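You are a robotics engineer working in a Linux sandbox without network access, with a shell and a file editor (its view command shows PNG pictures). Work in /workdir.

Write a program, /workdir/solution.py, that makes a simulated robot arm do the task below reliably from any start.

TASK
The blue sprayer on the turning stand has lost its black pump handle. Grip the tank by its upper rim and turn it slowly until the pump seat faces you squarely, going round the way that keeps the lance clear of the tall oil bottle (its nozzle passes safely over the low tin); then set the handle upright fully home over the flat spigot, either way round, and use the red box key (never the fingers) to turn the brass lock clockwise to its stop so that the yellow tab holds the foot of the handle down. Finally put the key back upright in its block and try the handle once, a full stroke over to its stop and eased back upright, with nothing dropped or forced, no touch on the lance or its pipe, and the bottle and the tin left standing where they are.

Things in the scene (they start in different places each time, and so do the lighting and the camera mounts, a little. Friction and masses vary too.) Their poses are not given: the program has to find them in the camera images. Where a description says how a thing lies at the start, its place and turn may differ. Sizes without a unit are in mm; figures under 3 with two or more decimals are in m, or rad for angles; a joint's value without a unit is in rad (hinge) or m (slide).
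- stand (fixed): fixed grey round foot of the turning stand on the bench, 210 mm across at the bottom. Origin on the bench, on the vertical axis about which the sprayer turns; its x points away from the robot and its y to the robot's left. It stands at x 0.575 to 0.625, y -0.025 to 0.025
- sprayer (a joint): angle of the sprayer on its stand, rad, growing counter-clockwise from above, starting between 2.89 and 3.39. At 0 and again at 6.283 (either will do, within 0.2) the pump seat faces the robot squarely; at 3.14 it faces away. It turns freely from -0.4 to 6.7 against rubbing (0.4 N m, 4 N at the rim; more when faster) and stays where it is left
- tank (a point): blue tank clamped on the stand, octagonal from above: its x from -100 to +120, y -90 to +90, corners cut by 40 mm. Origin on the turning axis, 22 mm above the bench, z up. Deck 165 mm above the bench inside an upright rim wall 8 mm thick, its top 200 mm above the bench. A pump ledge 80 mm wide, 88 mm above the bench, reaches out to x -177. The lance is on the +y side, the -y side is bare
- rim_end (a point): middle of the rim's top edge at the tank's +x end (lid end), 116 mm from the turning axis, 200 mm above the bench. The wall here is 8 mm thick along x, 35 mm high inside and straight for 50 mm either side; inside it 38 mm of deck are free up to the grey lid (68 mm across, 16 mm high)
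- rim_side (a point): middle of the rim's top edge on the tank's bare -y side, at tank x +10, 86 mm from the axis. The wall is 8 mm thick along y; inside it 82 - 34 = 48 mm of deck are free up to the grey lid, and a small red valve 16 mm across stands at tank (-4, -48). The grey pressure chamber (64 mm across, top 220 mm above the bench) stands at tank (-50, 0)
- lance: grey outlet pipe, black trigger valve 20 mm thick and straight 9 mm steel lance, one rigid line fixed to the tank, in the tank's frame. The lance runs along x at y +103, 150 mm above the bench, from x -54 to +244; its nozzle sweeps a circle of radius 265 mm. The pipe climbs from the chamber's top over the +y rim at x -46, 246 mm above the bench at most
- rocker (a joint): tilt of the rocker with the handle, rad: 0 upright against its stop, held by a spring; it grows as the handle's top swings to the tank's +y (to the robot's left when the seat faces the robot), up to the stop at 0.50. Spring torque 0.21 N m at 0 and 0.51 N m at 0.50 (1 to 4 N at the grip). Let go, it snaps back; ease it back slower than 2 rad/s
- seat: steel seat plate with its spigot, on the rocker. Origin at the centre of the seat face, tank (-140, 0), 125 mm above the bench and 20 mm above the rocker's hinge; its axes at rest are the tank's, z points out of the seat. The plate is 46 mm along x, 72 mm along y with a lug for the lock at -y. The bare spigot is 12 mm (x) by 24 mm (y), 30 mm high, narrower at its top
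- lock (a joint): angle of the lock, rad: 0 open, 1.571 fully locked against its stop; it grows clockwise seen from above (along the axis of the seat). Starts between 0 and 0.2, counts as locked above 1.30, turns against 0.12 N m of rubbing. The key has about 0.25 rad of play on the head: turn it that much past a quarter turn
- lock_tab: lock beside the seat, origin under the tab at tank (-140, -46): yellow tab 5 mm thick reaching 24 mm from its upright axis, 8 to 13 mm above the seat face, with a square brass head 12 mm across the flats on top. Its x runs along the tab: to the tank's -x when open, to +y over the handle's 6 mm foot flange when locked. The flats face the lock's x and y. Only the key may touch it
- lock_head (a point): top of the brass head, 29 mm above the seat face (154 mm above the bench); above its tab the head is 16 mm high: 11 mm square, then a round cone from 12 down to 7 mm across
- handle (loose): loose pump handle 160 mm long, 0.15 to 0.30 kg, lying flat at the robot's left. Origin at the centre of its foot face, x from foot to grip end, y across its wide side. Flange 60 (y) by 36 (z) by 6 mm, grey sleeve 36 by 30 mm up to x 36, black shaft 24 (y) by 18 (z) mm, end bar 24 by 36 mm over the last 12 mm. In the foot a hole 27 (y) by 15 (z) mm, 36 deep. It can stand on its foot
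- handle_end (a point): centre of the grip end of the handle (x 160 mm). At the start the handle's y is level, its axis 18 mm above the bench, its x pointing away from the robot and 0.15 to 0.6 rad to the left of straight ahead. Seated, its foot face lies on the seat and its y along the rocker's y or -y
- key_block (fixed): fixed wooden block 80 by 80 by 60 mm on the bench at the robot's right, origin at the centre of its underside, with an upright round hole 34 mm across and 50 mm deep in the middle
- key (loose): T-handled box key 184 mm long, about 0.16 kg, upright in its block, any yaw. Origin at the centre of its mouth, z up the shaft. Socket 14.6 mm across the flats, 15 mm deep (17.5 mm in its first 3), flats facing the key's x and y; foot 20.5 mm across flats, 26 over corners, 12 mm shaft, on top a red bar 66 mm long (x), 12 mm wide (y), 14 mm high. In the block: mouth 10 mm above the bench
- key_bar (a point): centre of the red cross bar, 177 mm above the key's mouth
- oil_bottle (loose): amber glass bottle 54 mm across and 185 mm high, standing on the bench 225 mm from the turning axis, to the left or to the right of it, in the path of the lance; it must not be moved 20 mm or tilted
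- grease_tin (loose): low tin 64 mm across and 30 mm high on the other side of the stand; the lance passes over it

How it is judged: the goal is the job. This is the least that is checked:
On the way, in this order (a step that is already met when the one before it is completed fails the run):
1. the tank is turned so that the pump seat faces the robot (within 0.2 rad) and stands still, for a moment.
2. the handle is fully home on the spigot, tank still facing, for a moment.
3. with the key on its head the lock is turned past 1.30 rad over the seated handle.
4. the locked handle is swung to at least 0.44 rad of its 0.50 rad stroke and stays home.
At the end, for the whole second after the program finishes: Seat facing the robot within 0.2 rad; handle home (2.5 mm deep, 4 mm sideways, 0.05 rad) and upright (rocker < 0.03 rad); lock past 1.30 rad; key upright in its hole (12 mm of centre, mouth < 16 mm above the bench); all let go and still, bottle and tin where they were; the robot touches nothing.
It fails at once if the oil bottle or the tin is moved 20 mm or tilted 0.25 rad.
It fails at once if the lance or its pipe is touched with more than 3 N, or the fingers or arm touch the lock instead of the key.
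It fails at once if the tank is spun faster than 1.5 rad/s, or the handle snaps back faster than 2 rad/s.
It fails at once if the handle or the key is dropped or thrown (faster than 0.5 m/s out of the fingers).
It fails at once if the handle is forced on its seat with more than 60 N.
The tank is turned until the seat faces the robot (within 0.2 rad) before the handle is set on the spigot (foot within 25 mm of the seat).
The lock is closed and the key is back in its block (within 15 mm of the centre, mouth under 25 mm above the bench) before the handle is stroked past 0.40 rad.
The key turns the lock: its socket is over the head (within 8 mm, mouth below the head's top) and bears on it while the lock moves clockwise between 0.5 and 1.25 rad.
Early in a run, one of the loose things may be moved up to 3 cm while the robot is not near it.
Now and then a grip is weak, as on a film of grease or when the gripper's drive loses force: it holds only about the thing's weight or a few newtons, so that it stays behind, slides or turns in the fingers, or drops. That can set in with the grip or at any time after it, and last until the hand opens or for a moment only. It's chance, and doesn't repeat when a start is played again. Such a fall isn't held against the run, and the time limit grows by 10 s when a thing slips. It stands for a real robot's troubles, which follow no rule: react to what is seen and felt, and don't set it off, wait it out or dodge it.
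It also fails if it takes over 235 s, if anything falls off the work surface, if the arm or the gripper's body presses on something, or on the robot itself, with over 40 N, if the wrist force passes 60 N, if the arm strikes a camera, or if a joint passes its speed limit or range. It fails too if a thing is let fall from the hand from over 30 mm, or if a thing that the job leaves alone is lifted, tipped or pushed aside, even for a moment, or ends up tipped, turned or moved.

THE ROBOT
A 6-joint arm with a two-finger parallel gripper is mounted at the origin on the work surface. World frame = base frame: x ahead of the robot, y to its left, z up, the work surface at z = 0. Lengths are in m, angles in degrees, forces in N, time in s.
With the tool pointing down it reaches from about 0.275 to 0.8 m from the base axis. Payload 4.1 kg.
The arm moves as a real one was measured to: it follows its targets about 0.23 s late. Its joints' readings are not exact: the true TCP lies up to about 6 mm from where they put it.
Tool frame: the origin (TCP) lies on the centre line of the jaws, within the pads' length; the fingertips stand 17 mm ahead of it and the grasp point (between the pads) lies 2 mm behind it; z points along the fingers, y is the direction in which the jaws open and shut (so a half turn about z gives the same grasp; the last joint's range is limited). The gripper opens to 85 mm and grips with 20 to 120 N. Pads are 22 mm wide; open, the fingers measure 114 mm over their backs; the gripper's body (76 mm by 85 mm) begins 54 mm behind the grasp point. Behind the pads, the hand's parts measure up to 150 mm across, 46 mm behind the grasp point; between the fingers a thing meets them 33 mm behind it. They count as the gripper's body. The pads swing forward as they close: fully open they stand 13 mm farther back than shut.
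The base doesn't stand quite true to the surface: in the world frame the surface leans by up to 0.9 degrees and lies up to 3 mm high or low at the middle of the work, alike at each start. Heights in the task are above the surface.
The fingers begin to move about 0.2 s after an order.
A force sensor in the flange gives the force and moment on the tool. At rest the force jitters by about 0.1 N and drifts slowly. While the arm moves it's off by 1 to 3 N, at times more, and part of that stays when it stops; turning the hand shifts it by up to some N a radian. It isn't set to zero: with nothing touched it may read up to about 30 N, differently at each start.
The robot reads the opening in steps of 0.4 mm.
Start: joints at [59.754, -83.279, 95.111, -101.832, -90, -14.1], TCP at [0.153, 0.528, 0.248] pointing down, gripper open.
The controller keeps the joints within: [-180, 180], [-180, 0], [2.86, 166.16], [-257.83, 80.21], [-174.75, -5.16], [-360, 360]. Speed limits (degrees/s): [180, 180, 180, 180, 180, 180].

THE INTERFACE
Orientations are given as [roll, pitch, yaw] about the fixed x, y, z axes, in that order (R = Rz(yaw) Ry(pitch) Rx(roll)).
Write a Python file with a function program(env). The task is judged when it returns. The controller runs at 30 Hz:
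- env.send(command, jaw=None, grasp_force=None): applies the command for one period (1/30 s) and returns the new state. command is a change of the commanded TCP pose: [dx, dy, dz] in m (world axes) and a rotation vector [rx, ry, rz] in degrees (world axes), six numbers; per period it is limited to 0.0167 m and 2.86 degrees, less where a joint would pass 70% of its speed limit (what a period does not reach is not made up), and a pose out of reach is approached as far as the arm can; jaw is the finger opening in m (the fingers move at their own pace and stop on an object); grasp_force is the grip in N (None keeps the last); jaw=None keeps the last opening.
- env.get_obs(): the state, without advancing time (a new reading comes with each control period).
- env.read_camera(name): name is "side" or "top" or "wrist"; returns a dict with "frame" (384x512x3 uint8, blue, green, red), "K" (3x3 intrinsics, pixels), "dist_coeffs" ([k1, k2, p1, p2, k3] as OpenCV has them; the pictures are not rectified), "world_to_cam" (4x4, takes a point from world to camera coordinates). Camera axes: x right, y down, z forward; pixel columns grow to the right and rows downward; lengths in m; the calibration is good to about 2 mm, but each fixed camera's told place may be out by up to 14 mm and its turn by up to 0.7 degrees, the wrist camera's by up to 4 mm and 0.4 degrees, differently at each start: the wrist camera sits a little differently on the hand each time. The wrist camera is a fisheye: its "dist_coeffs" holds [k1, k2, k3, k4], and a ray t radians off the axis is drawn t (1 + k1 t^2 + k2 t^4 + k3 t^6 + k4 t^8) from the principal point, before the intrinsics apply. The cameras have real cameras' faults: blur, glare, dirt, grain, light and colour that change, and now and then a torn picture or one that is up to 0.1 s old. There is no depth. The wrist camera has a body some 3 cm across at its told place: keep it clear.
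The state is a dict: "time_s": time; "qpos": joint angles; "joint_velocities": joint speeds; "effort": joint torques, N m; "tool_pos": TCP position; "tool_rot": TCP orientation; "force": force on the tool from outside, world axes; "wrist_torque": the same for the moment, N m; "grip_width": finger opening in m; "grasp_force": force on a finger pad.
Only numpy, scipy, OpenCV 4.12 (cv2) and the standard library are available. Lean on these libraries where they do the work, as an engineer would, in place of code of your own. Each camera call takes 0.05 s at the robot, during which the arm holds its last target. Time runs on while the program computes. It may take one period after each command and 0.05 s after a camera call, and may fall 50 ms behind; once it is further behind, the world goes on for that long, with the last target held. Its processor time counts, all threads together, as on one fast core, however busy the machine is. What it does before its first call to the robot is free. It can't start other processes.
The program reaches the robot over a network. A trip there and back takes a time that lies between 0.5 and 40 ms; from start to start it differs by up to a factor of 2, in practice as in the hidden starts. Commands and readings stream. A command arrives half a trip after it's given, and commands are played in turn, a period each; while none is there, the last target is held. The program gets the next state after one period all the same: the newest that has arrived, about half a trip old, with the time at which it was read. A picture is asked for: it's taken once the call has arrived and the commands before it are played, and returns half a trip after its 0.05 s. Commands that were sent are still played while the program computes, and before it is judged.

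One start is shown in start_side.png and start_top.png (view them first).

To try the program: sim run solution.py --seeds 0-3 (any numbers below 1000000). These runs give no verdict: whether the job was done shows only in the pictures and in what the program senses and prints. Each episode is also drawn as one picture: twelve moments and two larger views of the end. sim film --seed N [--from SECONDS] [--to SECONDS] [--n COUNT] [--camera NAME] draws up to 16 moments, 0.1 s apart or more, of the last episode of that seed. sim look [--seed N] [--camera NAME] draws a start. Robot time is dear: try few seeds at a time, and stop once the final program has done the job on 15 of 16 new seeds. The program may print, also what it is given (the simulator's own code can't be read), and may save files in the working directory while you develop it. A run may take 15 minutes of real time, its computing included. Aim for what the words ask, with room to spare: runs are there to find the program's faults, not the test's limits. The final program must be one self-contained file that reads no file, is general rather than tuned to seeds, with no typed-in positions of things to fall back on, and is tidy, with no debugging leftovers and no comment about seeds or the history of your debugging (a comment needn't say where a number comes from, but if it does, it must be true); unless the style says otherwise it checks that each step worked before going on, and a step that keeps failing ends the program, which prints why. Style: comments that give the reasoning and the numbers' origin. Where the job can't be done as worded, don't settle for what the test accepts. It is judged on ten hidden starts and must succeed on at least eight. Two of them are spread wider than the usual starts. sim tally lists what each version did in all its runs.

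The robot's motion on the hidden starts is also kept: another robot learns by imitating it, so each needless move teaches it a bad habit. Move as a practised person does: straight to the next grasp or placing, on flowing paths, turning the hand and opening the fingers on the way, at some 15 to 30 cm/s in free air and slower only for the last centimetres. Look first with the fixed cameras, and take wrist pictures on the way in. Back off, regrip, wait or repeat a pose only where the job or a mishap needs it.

View /workdir/start_side.png

View /workdir/start_top.png

```bash
cd /workdir; ls -la; sim --help; nproc; python3 -V; python3 -c "import numpy,scipy,cv2;print(numpy.__version__,scipy.__version__,cv2.__version__)"; pip list 2>/dev/null
```

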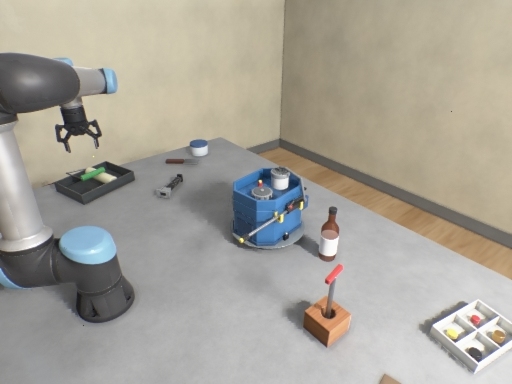

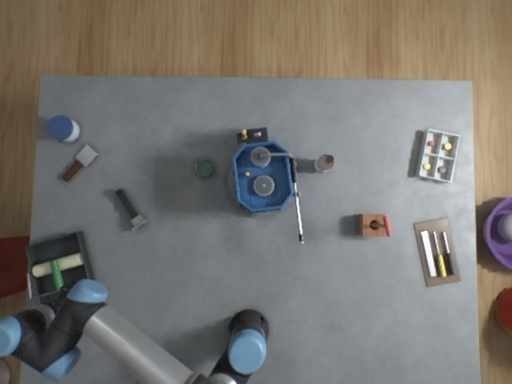

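```text
total 408
drwxr-xr-x  3 agent agent   4096 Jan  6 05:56 .
drwxr-xr-x 23 root  root    4096 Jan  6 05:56 ..
drwxr-xr-x  2 agent agent   4096 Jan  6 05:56 pics
-rw-r--r--  1 agent agent 211784 Jan  1  1970 start_side.png
-rw-r--r--  1 agent agent 189769 Jan  1  1970 start_top.png
usage: sim [-h] {run,look,film,tally} ...

positional arguments:
  {run,look,film,tally}

options:
  -h, --help            show this help message and exit
4
Python 3.13.15
2.3.5 1.16.1 4.12.0
```

```bash
cd /workdir; sim run --help; sim look --help; sim film --help; sim tally --help; sim tally; ls pics; python3 -c "
import cv2
for n in ['side','top']:
    a=cv2.imread(f'start_{n}.png');print(a.shape)
    cv2.imwrite(f'/tmp/{n}.png',cv2.resize(a,None,fx=3,fy=3,interpolation=cv2.INTER_CUBIC))"
```

View /tmp/side.png

View /tmp/top.png

```text
usage: sim run [-h] [--seeds SEEDS] [--film] program

positional arguments:
  program

options:
  -h, --help     show this help message and exit
  --seeds SEEDS
  --film
usage: sim look [-h] [--seed SEED] [--camera CAMERA]

options:
  -h, --help       show this help message and exit
  --seed SEED
  --camera CAMERA
usage: sim film [-h] [--seed SEED] [--from START] [--to STOP] [--n N]
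                [--camera CAMERA]

options:
  -h, --help       show this help message and exit
  --seed SEED
  --from START
  --to STOP
  --n N
  --camera CAMERA
usage: sim tally [-h] [program]

positional arguments:
  program

options:
  -h, --help  show this help message and exit
no runs yet
(384, 512, 3)
(384, 512, 3)
```

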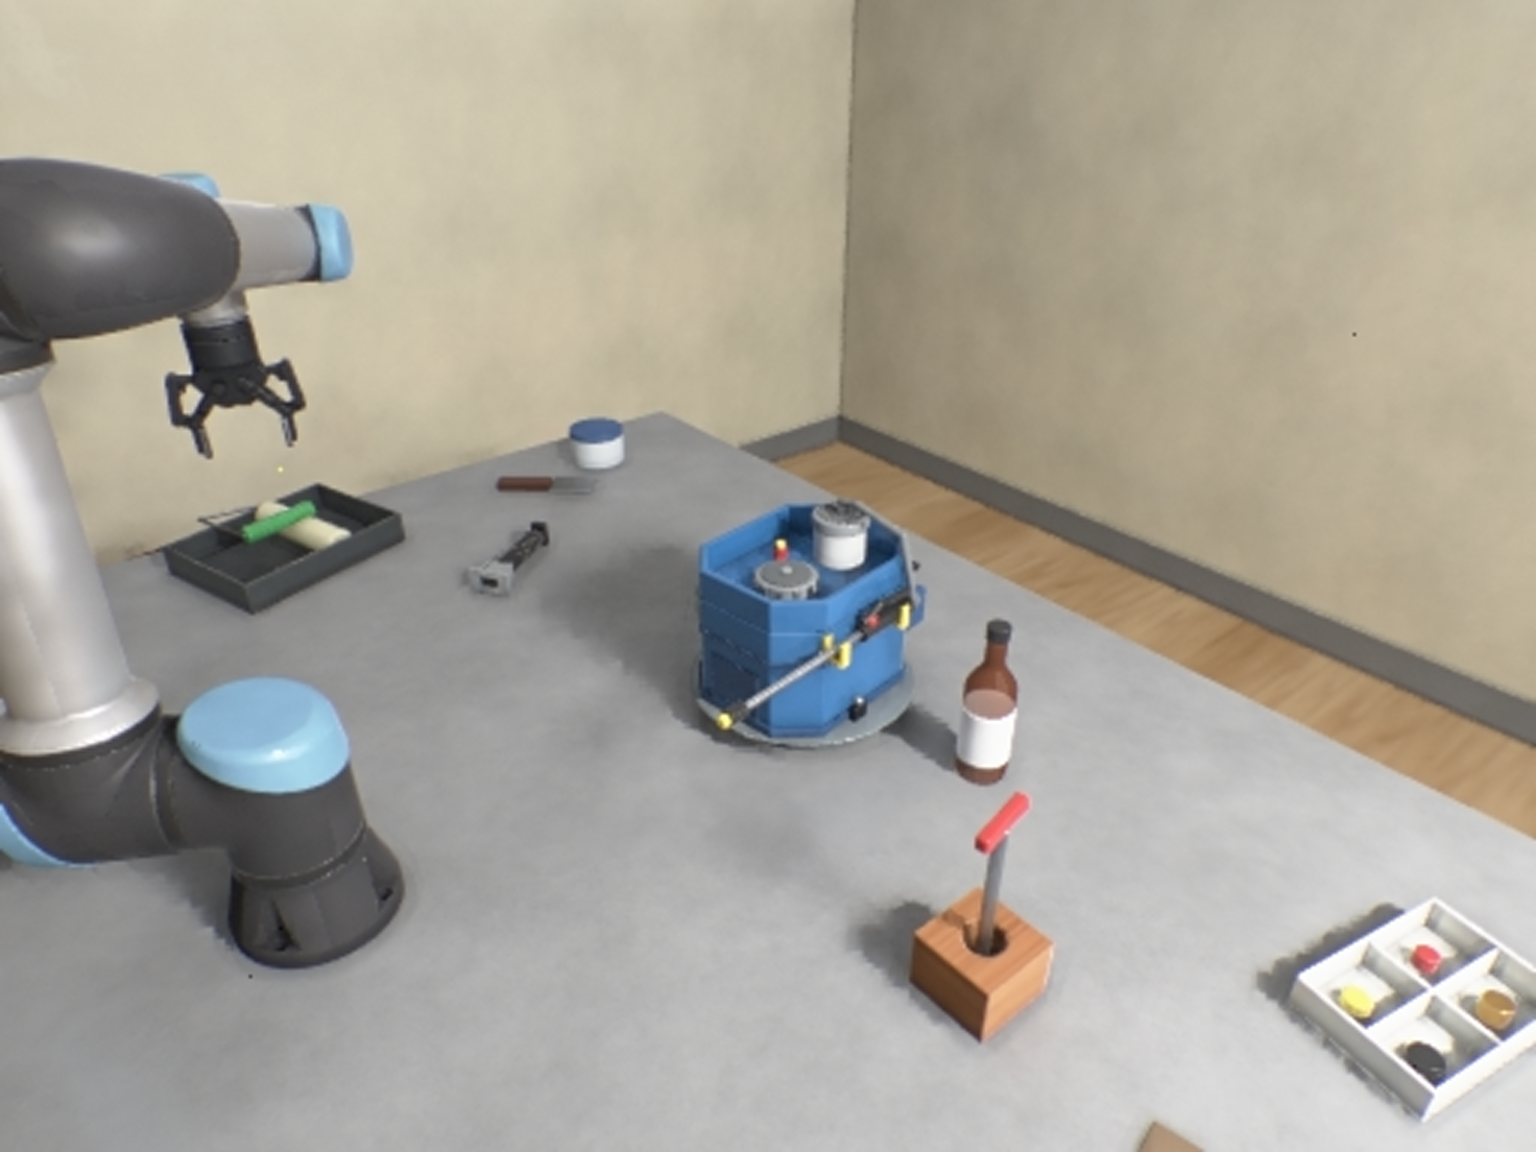

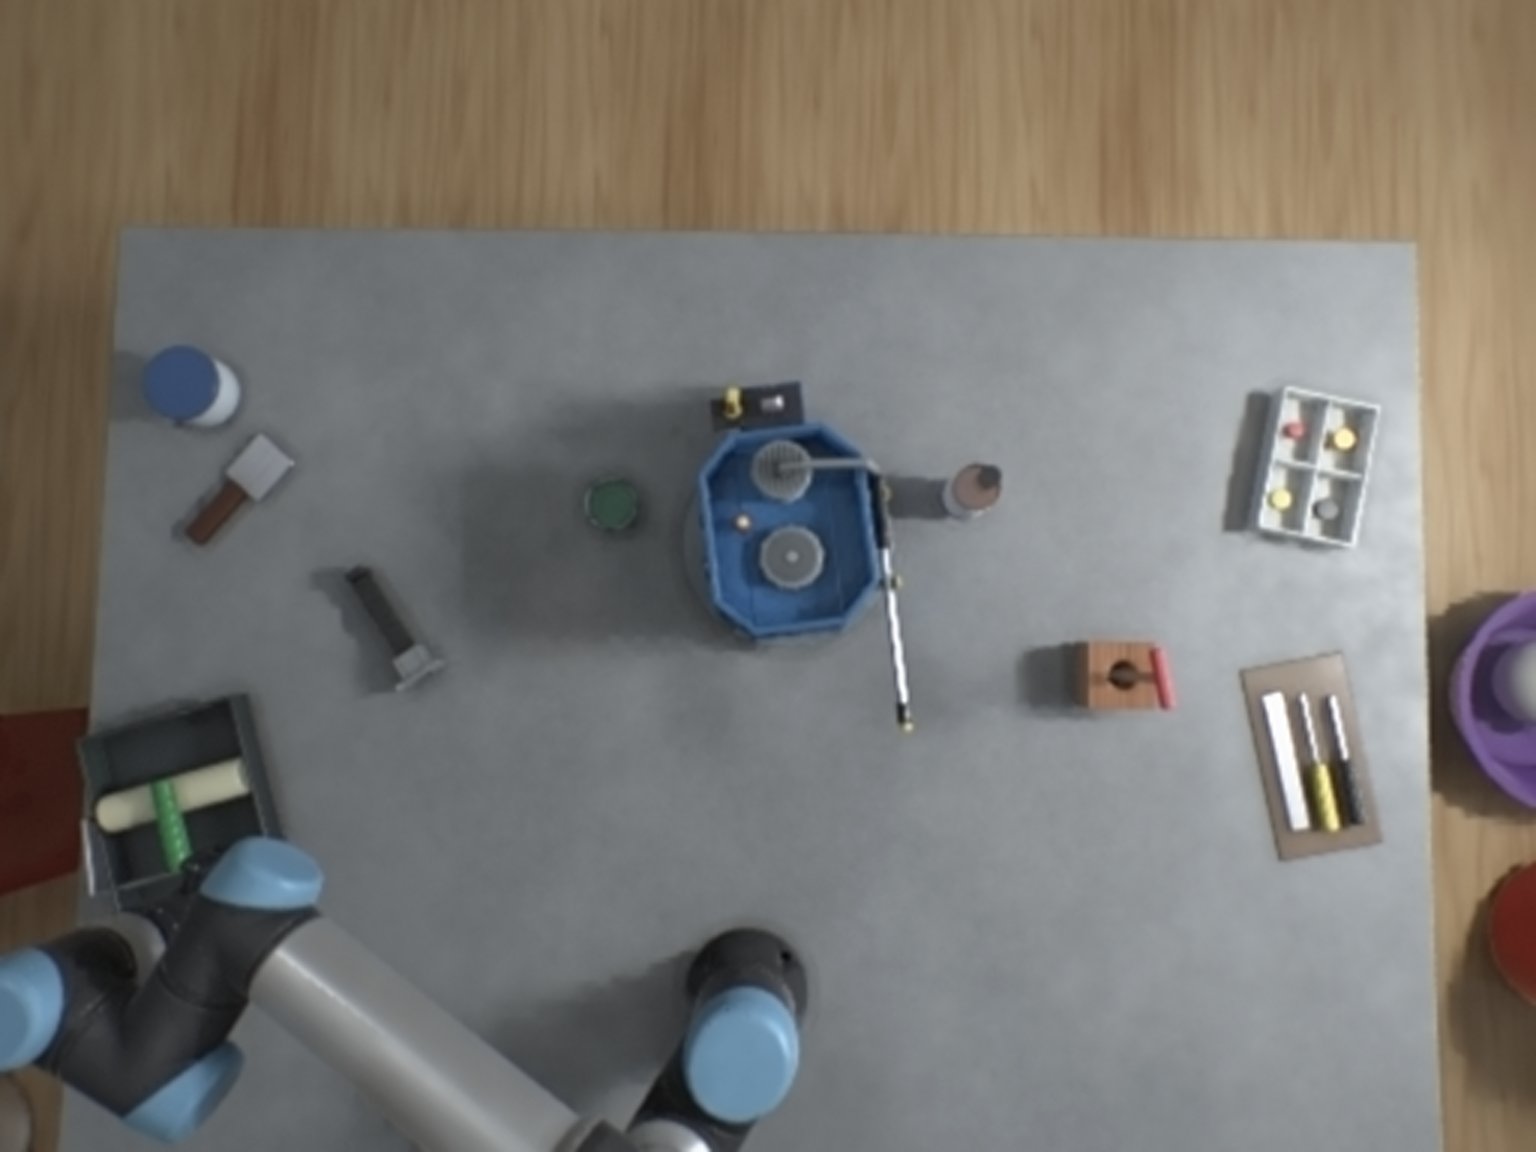

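```bash
cd /workdir; mkdir -p data; cat > probe0.py <<'E'
import numpy as np, pickle, time, os
def program(env):
    o=env.get_obs(); print(o)
    d={'obs':o}
    for n in ['top','side','wrist']:
        c=env.read_camera(n); d[n]=c
        print(n,{k:(v if k!='frame' else v.shape) for k,v in c.items()})
    print(env.get_obs()['time_s'], dir(env))
    pickle.dump(d,open(f'data/start_{int(time.time()*1000)}.pkl','wb'))
E
time sim run probe0.py --seeds 0; ls data pics; time sim look --seed 1; sim look --seed 1 --camera wrist; ls pics
```

```text
seed 0: ran (1.45 s)
  peaks (forces smoothed over 0.04 s; joint_speed as a share of its limit): {'wrist_N': 0.02, 'joint_speed': 0.0}
  printed:
    {'time_s': 0.0, 'qpos': array([  59.75285172,  -83.28010307,   95.11282746, -101.83155975,
            -90.00021046,  -14.10301235]), 'joint_velocities': array([ 0.04068656, -0.03033791, -0.0307105 , -0.0792361 , -0.06004308,
            0.00835998]), 'effort': array([-9.35135120e-02, -2.82563474e+01, -2.26093994e+01, -2.50849315e+00,
           -6.55734853e-03,  5.50268720e-03]), 'tool_pos': array([0.15293189, 0.52827977, 0.24829665]), 'tool_rot': array([-1.79999920e+02,  1.18081814e-03,  7.38558641e+01]), 'force': array([ 3.24796222,  5.93092352, -9.91441555]), 'wrist_torque': array([ 0.15342518, -0.19497411, -0.06547768]), 'grasp_force': 0.0, 'grip_width': 0.08532000000000001}
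    top {'frame': (384, 512, 3), 'K': array([[342.16533333,   0.        , 255.5       ],
           [  0.        , 342.16533333, 191.5       ],
           [  0.        ,   0.        ,   1.        ]]), 'dist_coeffs': array([-0.05,  0.06,  0.  ,  0.  ,  0.  ]), 'world_to_cam': array([[-0.01303939, -0.99990751, -0.00386724, -0.02668414],
           [-0.99674784,  0.01330557, -0.07947776,  0.53944651],
           [ 0.07952187,  0.00281832, -0.99682914,  1.23851752],
           [ 0.        ,  0.        ,  0.        ,  1.        ]])}
    side {'frame': (384, 512, 3), 'K': array([[348.6  ,   0.   , 257.3  ],
           [  0.   , 347.664, 198.612],
           [  0.   ,   0.   ,   1.   ]]), 'dist_coeffs': array([-0.05182,  0.05373,  0.00024,  0.00125, -0.01751]), 'world_to_cam': array([[ 0.76706873, -0.6415519 , -0.00408878, -0.42354253],
           [-0.31824031, -0.37495338, -0.87070837,  0.26735209],
           [ 0.55707151,  0.66919438, -0.49178269,  0.95525455],
           [ 0.        ,  0.        ,  0.        ,  1.        ]])}
    wrist {'frame': (384, 512, 3), 'K': array([[171.144,   0.   , 265.388],
           [  0.   , 171.44 , 194.548],
           [  0.   ,   0.   ,   1.   ]]), 'dist_coeffs': array([-0.01815, -0.00661,  0.00139, -0.0001 ]), 'world_to_cam': array([[ 9.60605521e-01, -2.77914779e-01, -6.39329527e-04,
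            -2.21378404e-02],
           [-2.67920414e-01, -9.26666742e-01,  2.63642562e-01,
             4.97590876e-01],
           [-7.38626098e-02, -2.53085211e-01, -9.64620231e-01,
             5.22853024e-01],
           [ 0.00000000e+00,  0.00000000e+00,  0.00000000e+00,
             1.00000000e+00]])}
    0.15 ['PlanningError', '__class__', '__delattr__', '__dict__', '__dir__', '__doc__', '__eq__', '__format__', '__ge__', '__getattribute__', '__getstate__', '__gt__', '__hash__', '__init__', '__init_subclass__', '__le__', '__lt__', '__module__', '__ne__', '__new__', '__reduce__', '__reduce_ex__', '__repr__', '__setattr__', '__sizeof__', '__str__', '__subclasshook__', '__weakref__', 'get_obs', 'read_camera', 'send']
1 run
data:
start_1799215050056.pkl

pics:
picture: /workdir/pics/look_1.png
picture: /workdir/pics/look_2.png
look_1.png
look_2.png

real	0m8.034s
user	0m0.026s
sys	0m0.013s

real	0m20.346s
user	0m0.035s
sys	0m0.015s
```

View /workdir/pics/look_1.png

View /workdir/pics/look_2.png

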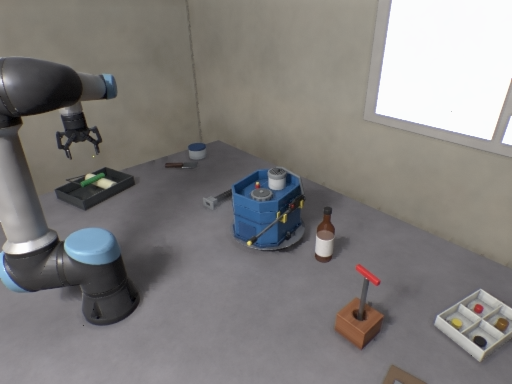

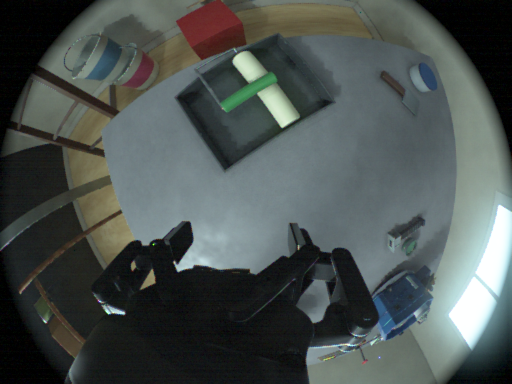

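```bash
cd /workdir; rm data/*; sed -i 's/; print(o)//; /print(/d' probe0.py; time sim run probe0.py --seeds 0-15 | tail -5; ls data; cat > /tmp/m.py <<'E'
import pickle,glob,cv2,numpy as np
from scipy.spatial.transform import Rotation as R
np.set_printoptions(precision=4,suppress=True,linewidth=150)
fs=sorted(glob.glob('data/start_*'))
T=[]
for f in fs:
    d=pickle.load(open(f,'rb'))
    o=d['obs'];Rt=R.from_euler('xyz',o['tool_rot'],degrees=True).as_matrix()
    W=np.linalg.inv(d['wrist']['world_to_cam'])
    print(np.linalg.inv(d['top']['world_to_cam'])[:3,3],np.linalg.inv(d['side']['world_to_cam'])[:3,3],Rt.T@(W[:3,3]-o['tool_pos']),R.from_matrix(Rt.T@W[:3,:3]).as_euler('xyz',degrees=True),o['tool_pos'])
    T.append(d['top']['frame'][60:300,60:450])
print(Rt.T@W[:3,:3])
cv2.imwrite('/tmp/tops.png',np.vstack([np.hstack(T[i:i+4]) for i in range(0,16,4)]))
E
python3 /tmp/m.py
```

View /tmp/tops.png

```text
seed 14: ran (1.45 s)
  peaks (forces smoothed over 0.04 s; joint_speed as a share of its limit): {'wrist_N': 0.02, 'joint_speed': 0.0}
seed 15: ran (1.45 s)
  peaks (forces smoothed over 0.04 s; joint_speed as a share of its limit): {'wrist_N': 0.02, 'joint_speed': 0.0}
16 run
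start_1799215104603.pkl
start_1799215115536.pkl
start_1799215118596.pkl
start_1799215119109.pkl
start_1799215123358.pkl
start_1799215134142.pkl
start_1799215142205.pkl
start_1799215143912.pkl
start_1799215149085.pkl
start_1799215156544.pkl
start_1799215162898.pkl
start_1799215165019.pkl
start_1799215168250.pkl
start_1799215172861.pkl
start_1799215176353.pkl
start_1799215182146.pkl
[ 0.4389 -0.0373  1.2774] [-0.1222 -0.8107  0.7008] [ 0.0679  0.0223 -0.1249] [-15.2851  -0.0366  89.9917] [0.1529 0.5283 0.2483]
[ 0.4115 -0.0238  1.2922] [-0.1223 -0.7973  0.7163] [ 0.0679  0.0223 -0.1249] [-15.2858  -0.0367  89.9903] [0.1529 0.5283 0.2483]
[ 0.43   -0.0108  1.3065] [-0.1238 -0.7886  0.7395] [ 0.0679  0.0223 -0.1249] [-15.2843  -0.0371  89.9903] [0.1529 0.5283 0.2483]
[ 0.4421 -0.0271  1.3056] [-0.1428 -0.7792  0.7055] [ 0.0679  0.0223 -0.1249] [-15.2863  -0.0347  89.9903] [0.1529 0.5283 0.2483]
[ 0.4142 -0.0381  1.292 ] [-0.107  -0.8273  0.7308] [ 0.0679  0.0223 -0.1249] [-15.2846  -0.0357  89.9903] [0.1529 0.5283 0.2483]
[ 0.4256 -0.0146  1.2821] [-0.1437 -0.8015  0.7262] [ 0.0679  0.0223 -0.1248] [-15.288   -0.0366  89.9917] [0.1529 0.5283 0.2483]
[ 0.4062 -0.0374  1.2783] [-0.1425 -0.8107  0.7262] [ 0.0678  0.0223 -0.1248] [-15.288   -0.0366  89.9903] [0.1529 0.5283 0.2483]
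[ 0.4492 -0.0386  1.2901] [-0.1252 -0.8028  0.7204] [ 0.0679  0.0223 -0.1248] [-15.2868  -0.0384  89.9882] [0.1529 0.5283 0.2483]
[ 0.4474 -0.0218  1.2947] [-0.1097 -0.8137  0.745 ] [ 0.0679  0.0223 -0.1248] [-15.2875  -0.0357  89.9889] [0.1529 0.5283 0.2483]
[ 0.4311 -0.0227  1.3008] [-0.1105 -0.7917  0.7209] [ 0.0679  0.0223 -0.1249] [-15.2828  -0.0374  89.991 ] [0.1529 0.5283 0.2483]
[ 0.4531 -0.041   1.3039] [-0.1056 -0.7852  0.7452] [ 0.0679  0.0223 -0.1249] [-15.284   -0.0355  89.9917] [0.1529 0.5283 0.2483]
[ 0.4183 -0.0348  1.306 ] [-0.1124 -0.8139  0.7521] [ 0.0678  0.0223 -0.1248] [-15.29    -0.0371  89.9896] [0.1529 0.5283 0.2483]
[ 0.431  -0.0188  1.286 ] [-0.1418 -0.7874  0.7397] [ 0.0679  0.0223 -0.1248] [-15.2866  -0.0362  89.991 ] [0.1529 0.5283 0.2483]
[ 0.4499 -0.0266  1.3053] [-0.1355 -0.8044  0.7389] [ 0.0679  0.0223 -0.1248] [-15.2846  -0.0357  89.991 ] [0.1529 0.5283 0.2483]
[ 0.4456 -0.0198  1.2938] [-0.132  -0.8136  0.7199] [ 0.0678  0.0223 -0.1248] [-15.2886  -0.0339  89.9889] [0.1529 0.5283 0.2483]
[ 0.4275 -0.0236  1.3035] [-0.1279 -0.7949  0.7329] [ 0.0679  0.0223 -0.1248] [-15.2865  -0.0369  89.9889] [0.1529 0.5283 0.2483]
[[ 0.0002 -0.9646 -0.2636]
 [ 1.      0.0004 -0.0006]
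 [ 0.0006 -0.2636  0.9646]]

real	1m26.168s
user	0m0.105s
sys	0m0.107s
```

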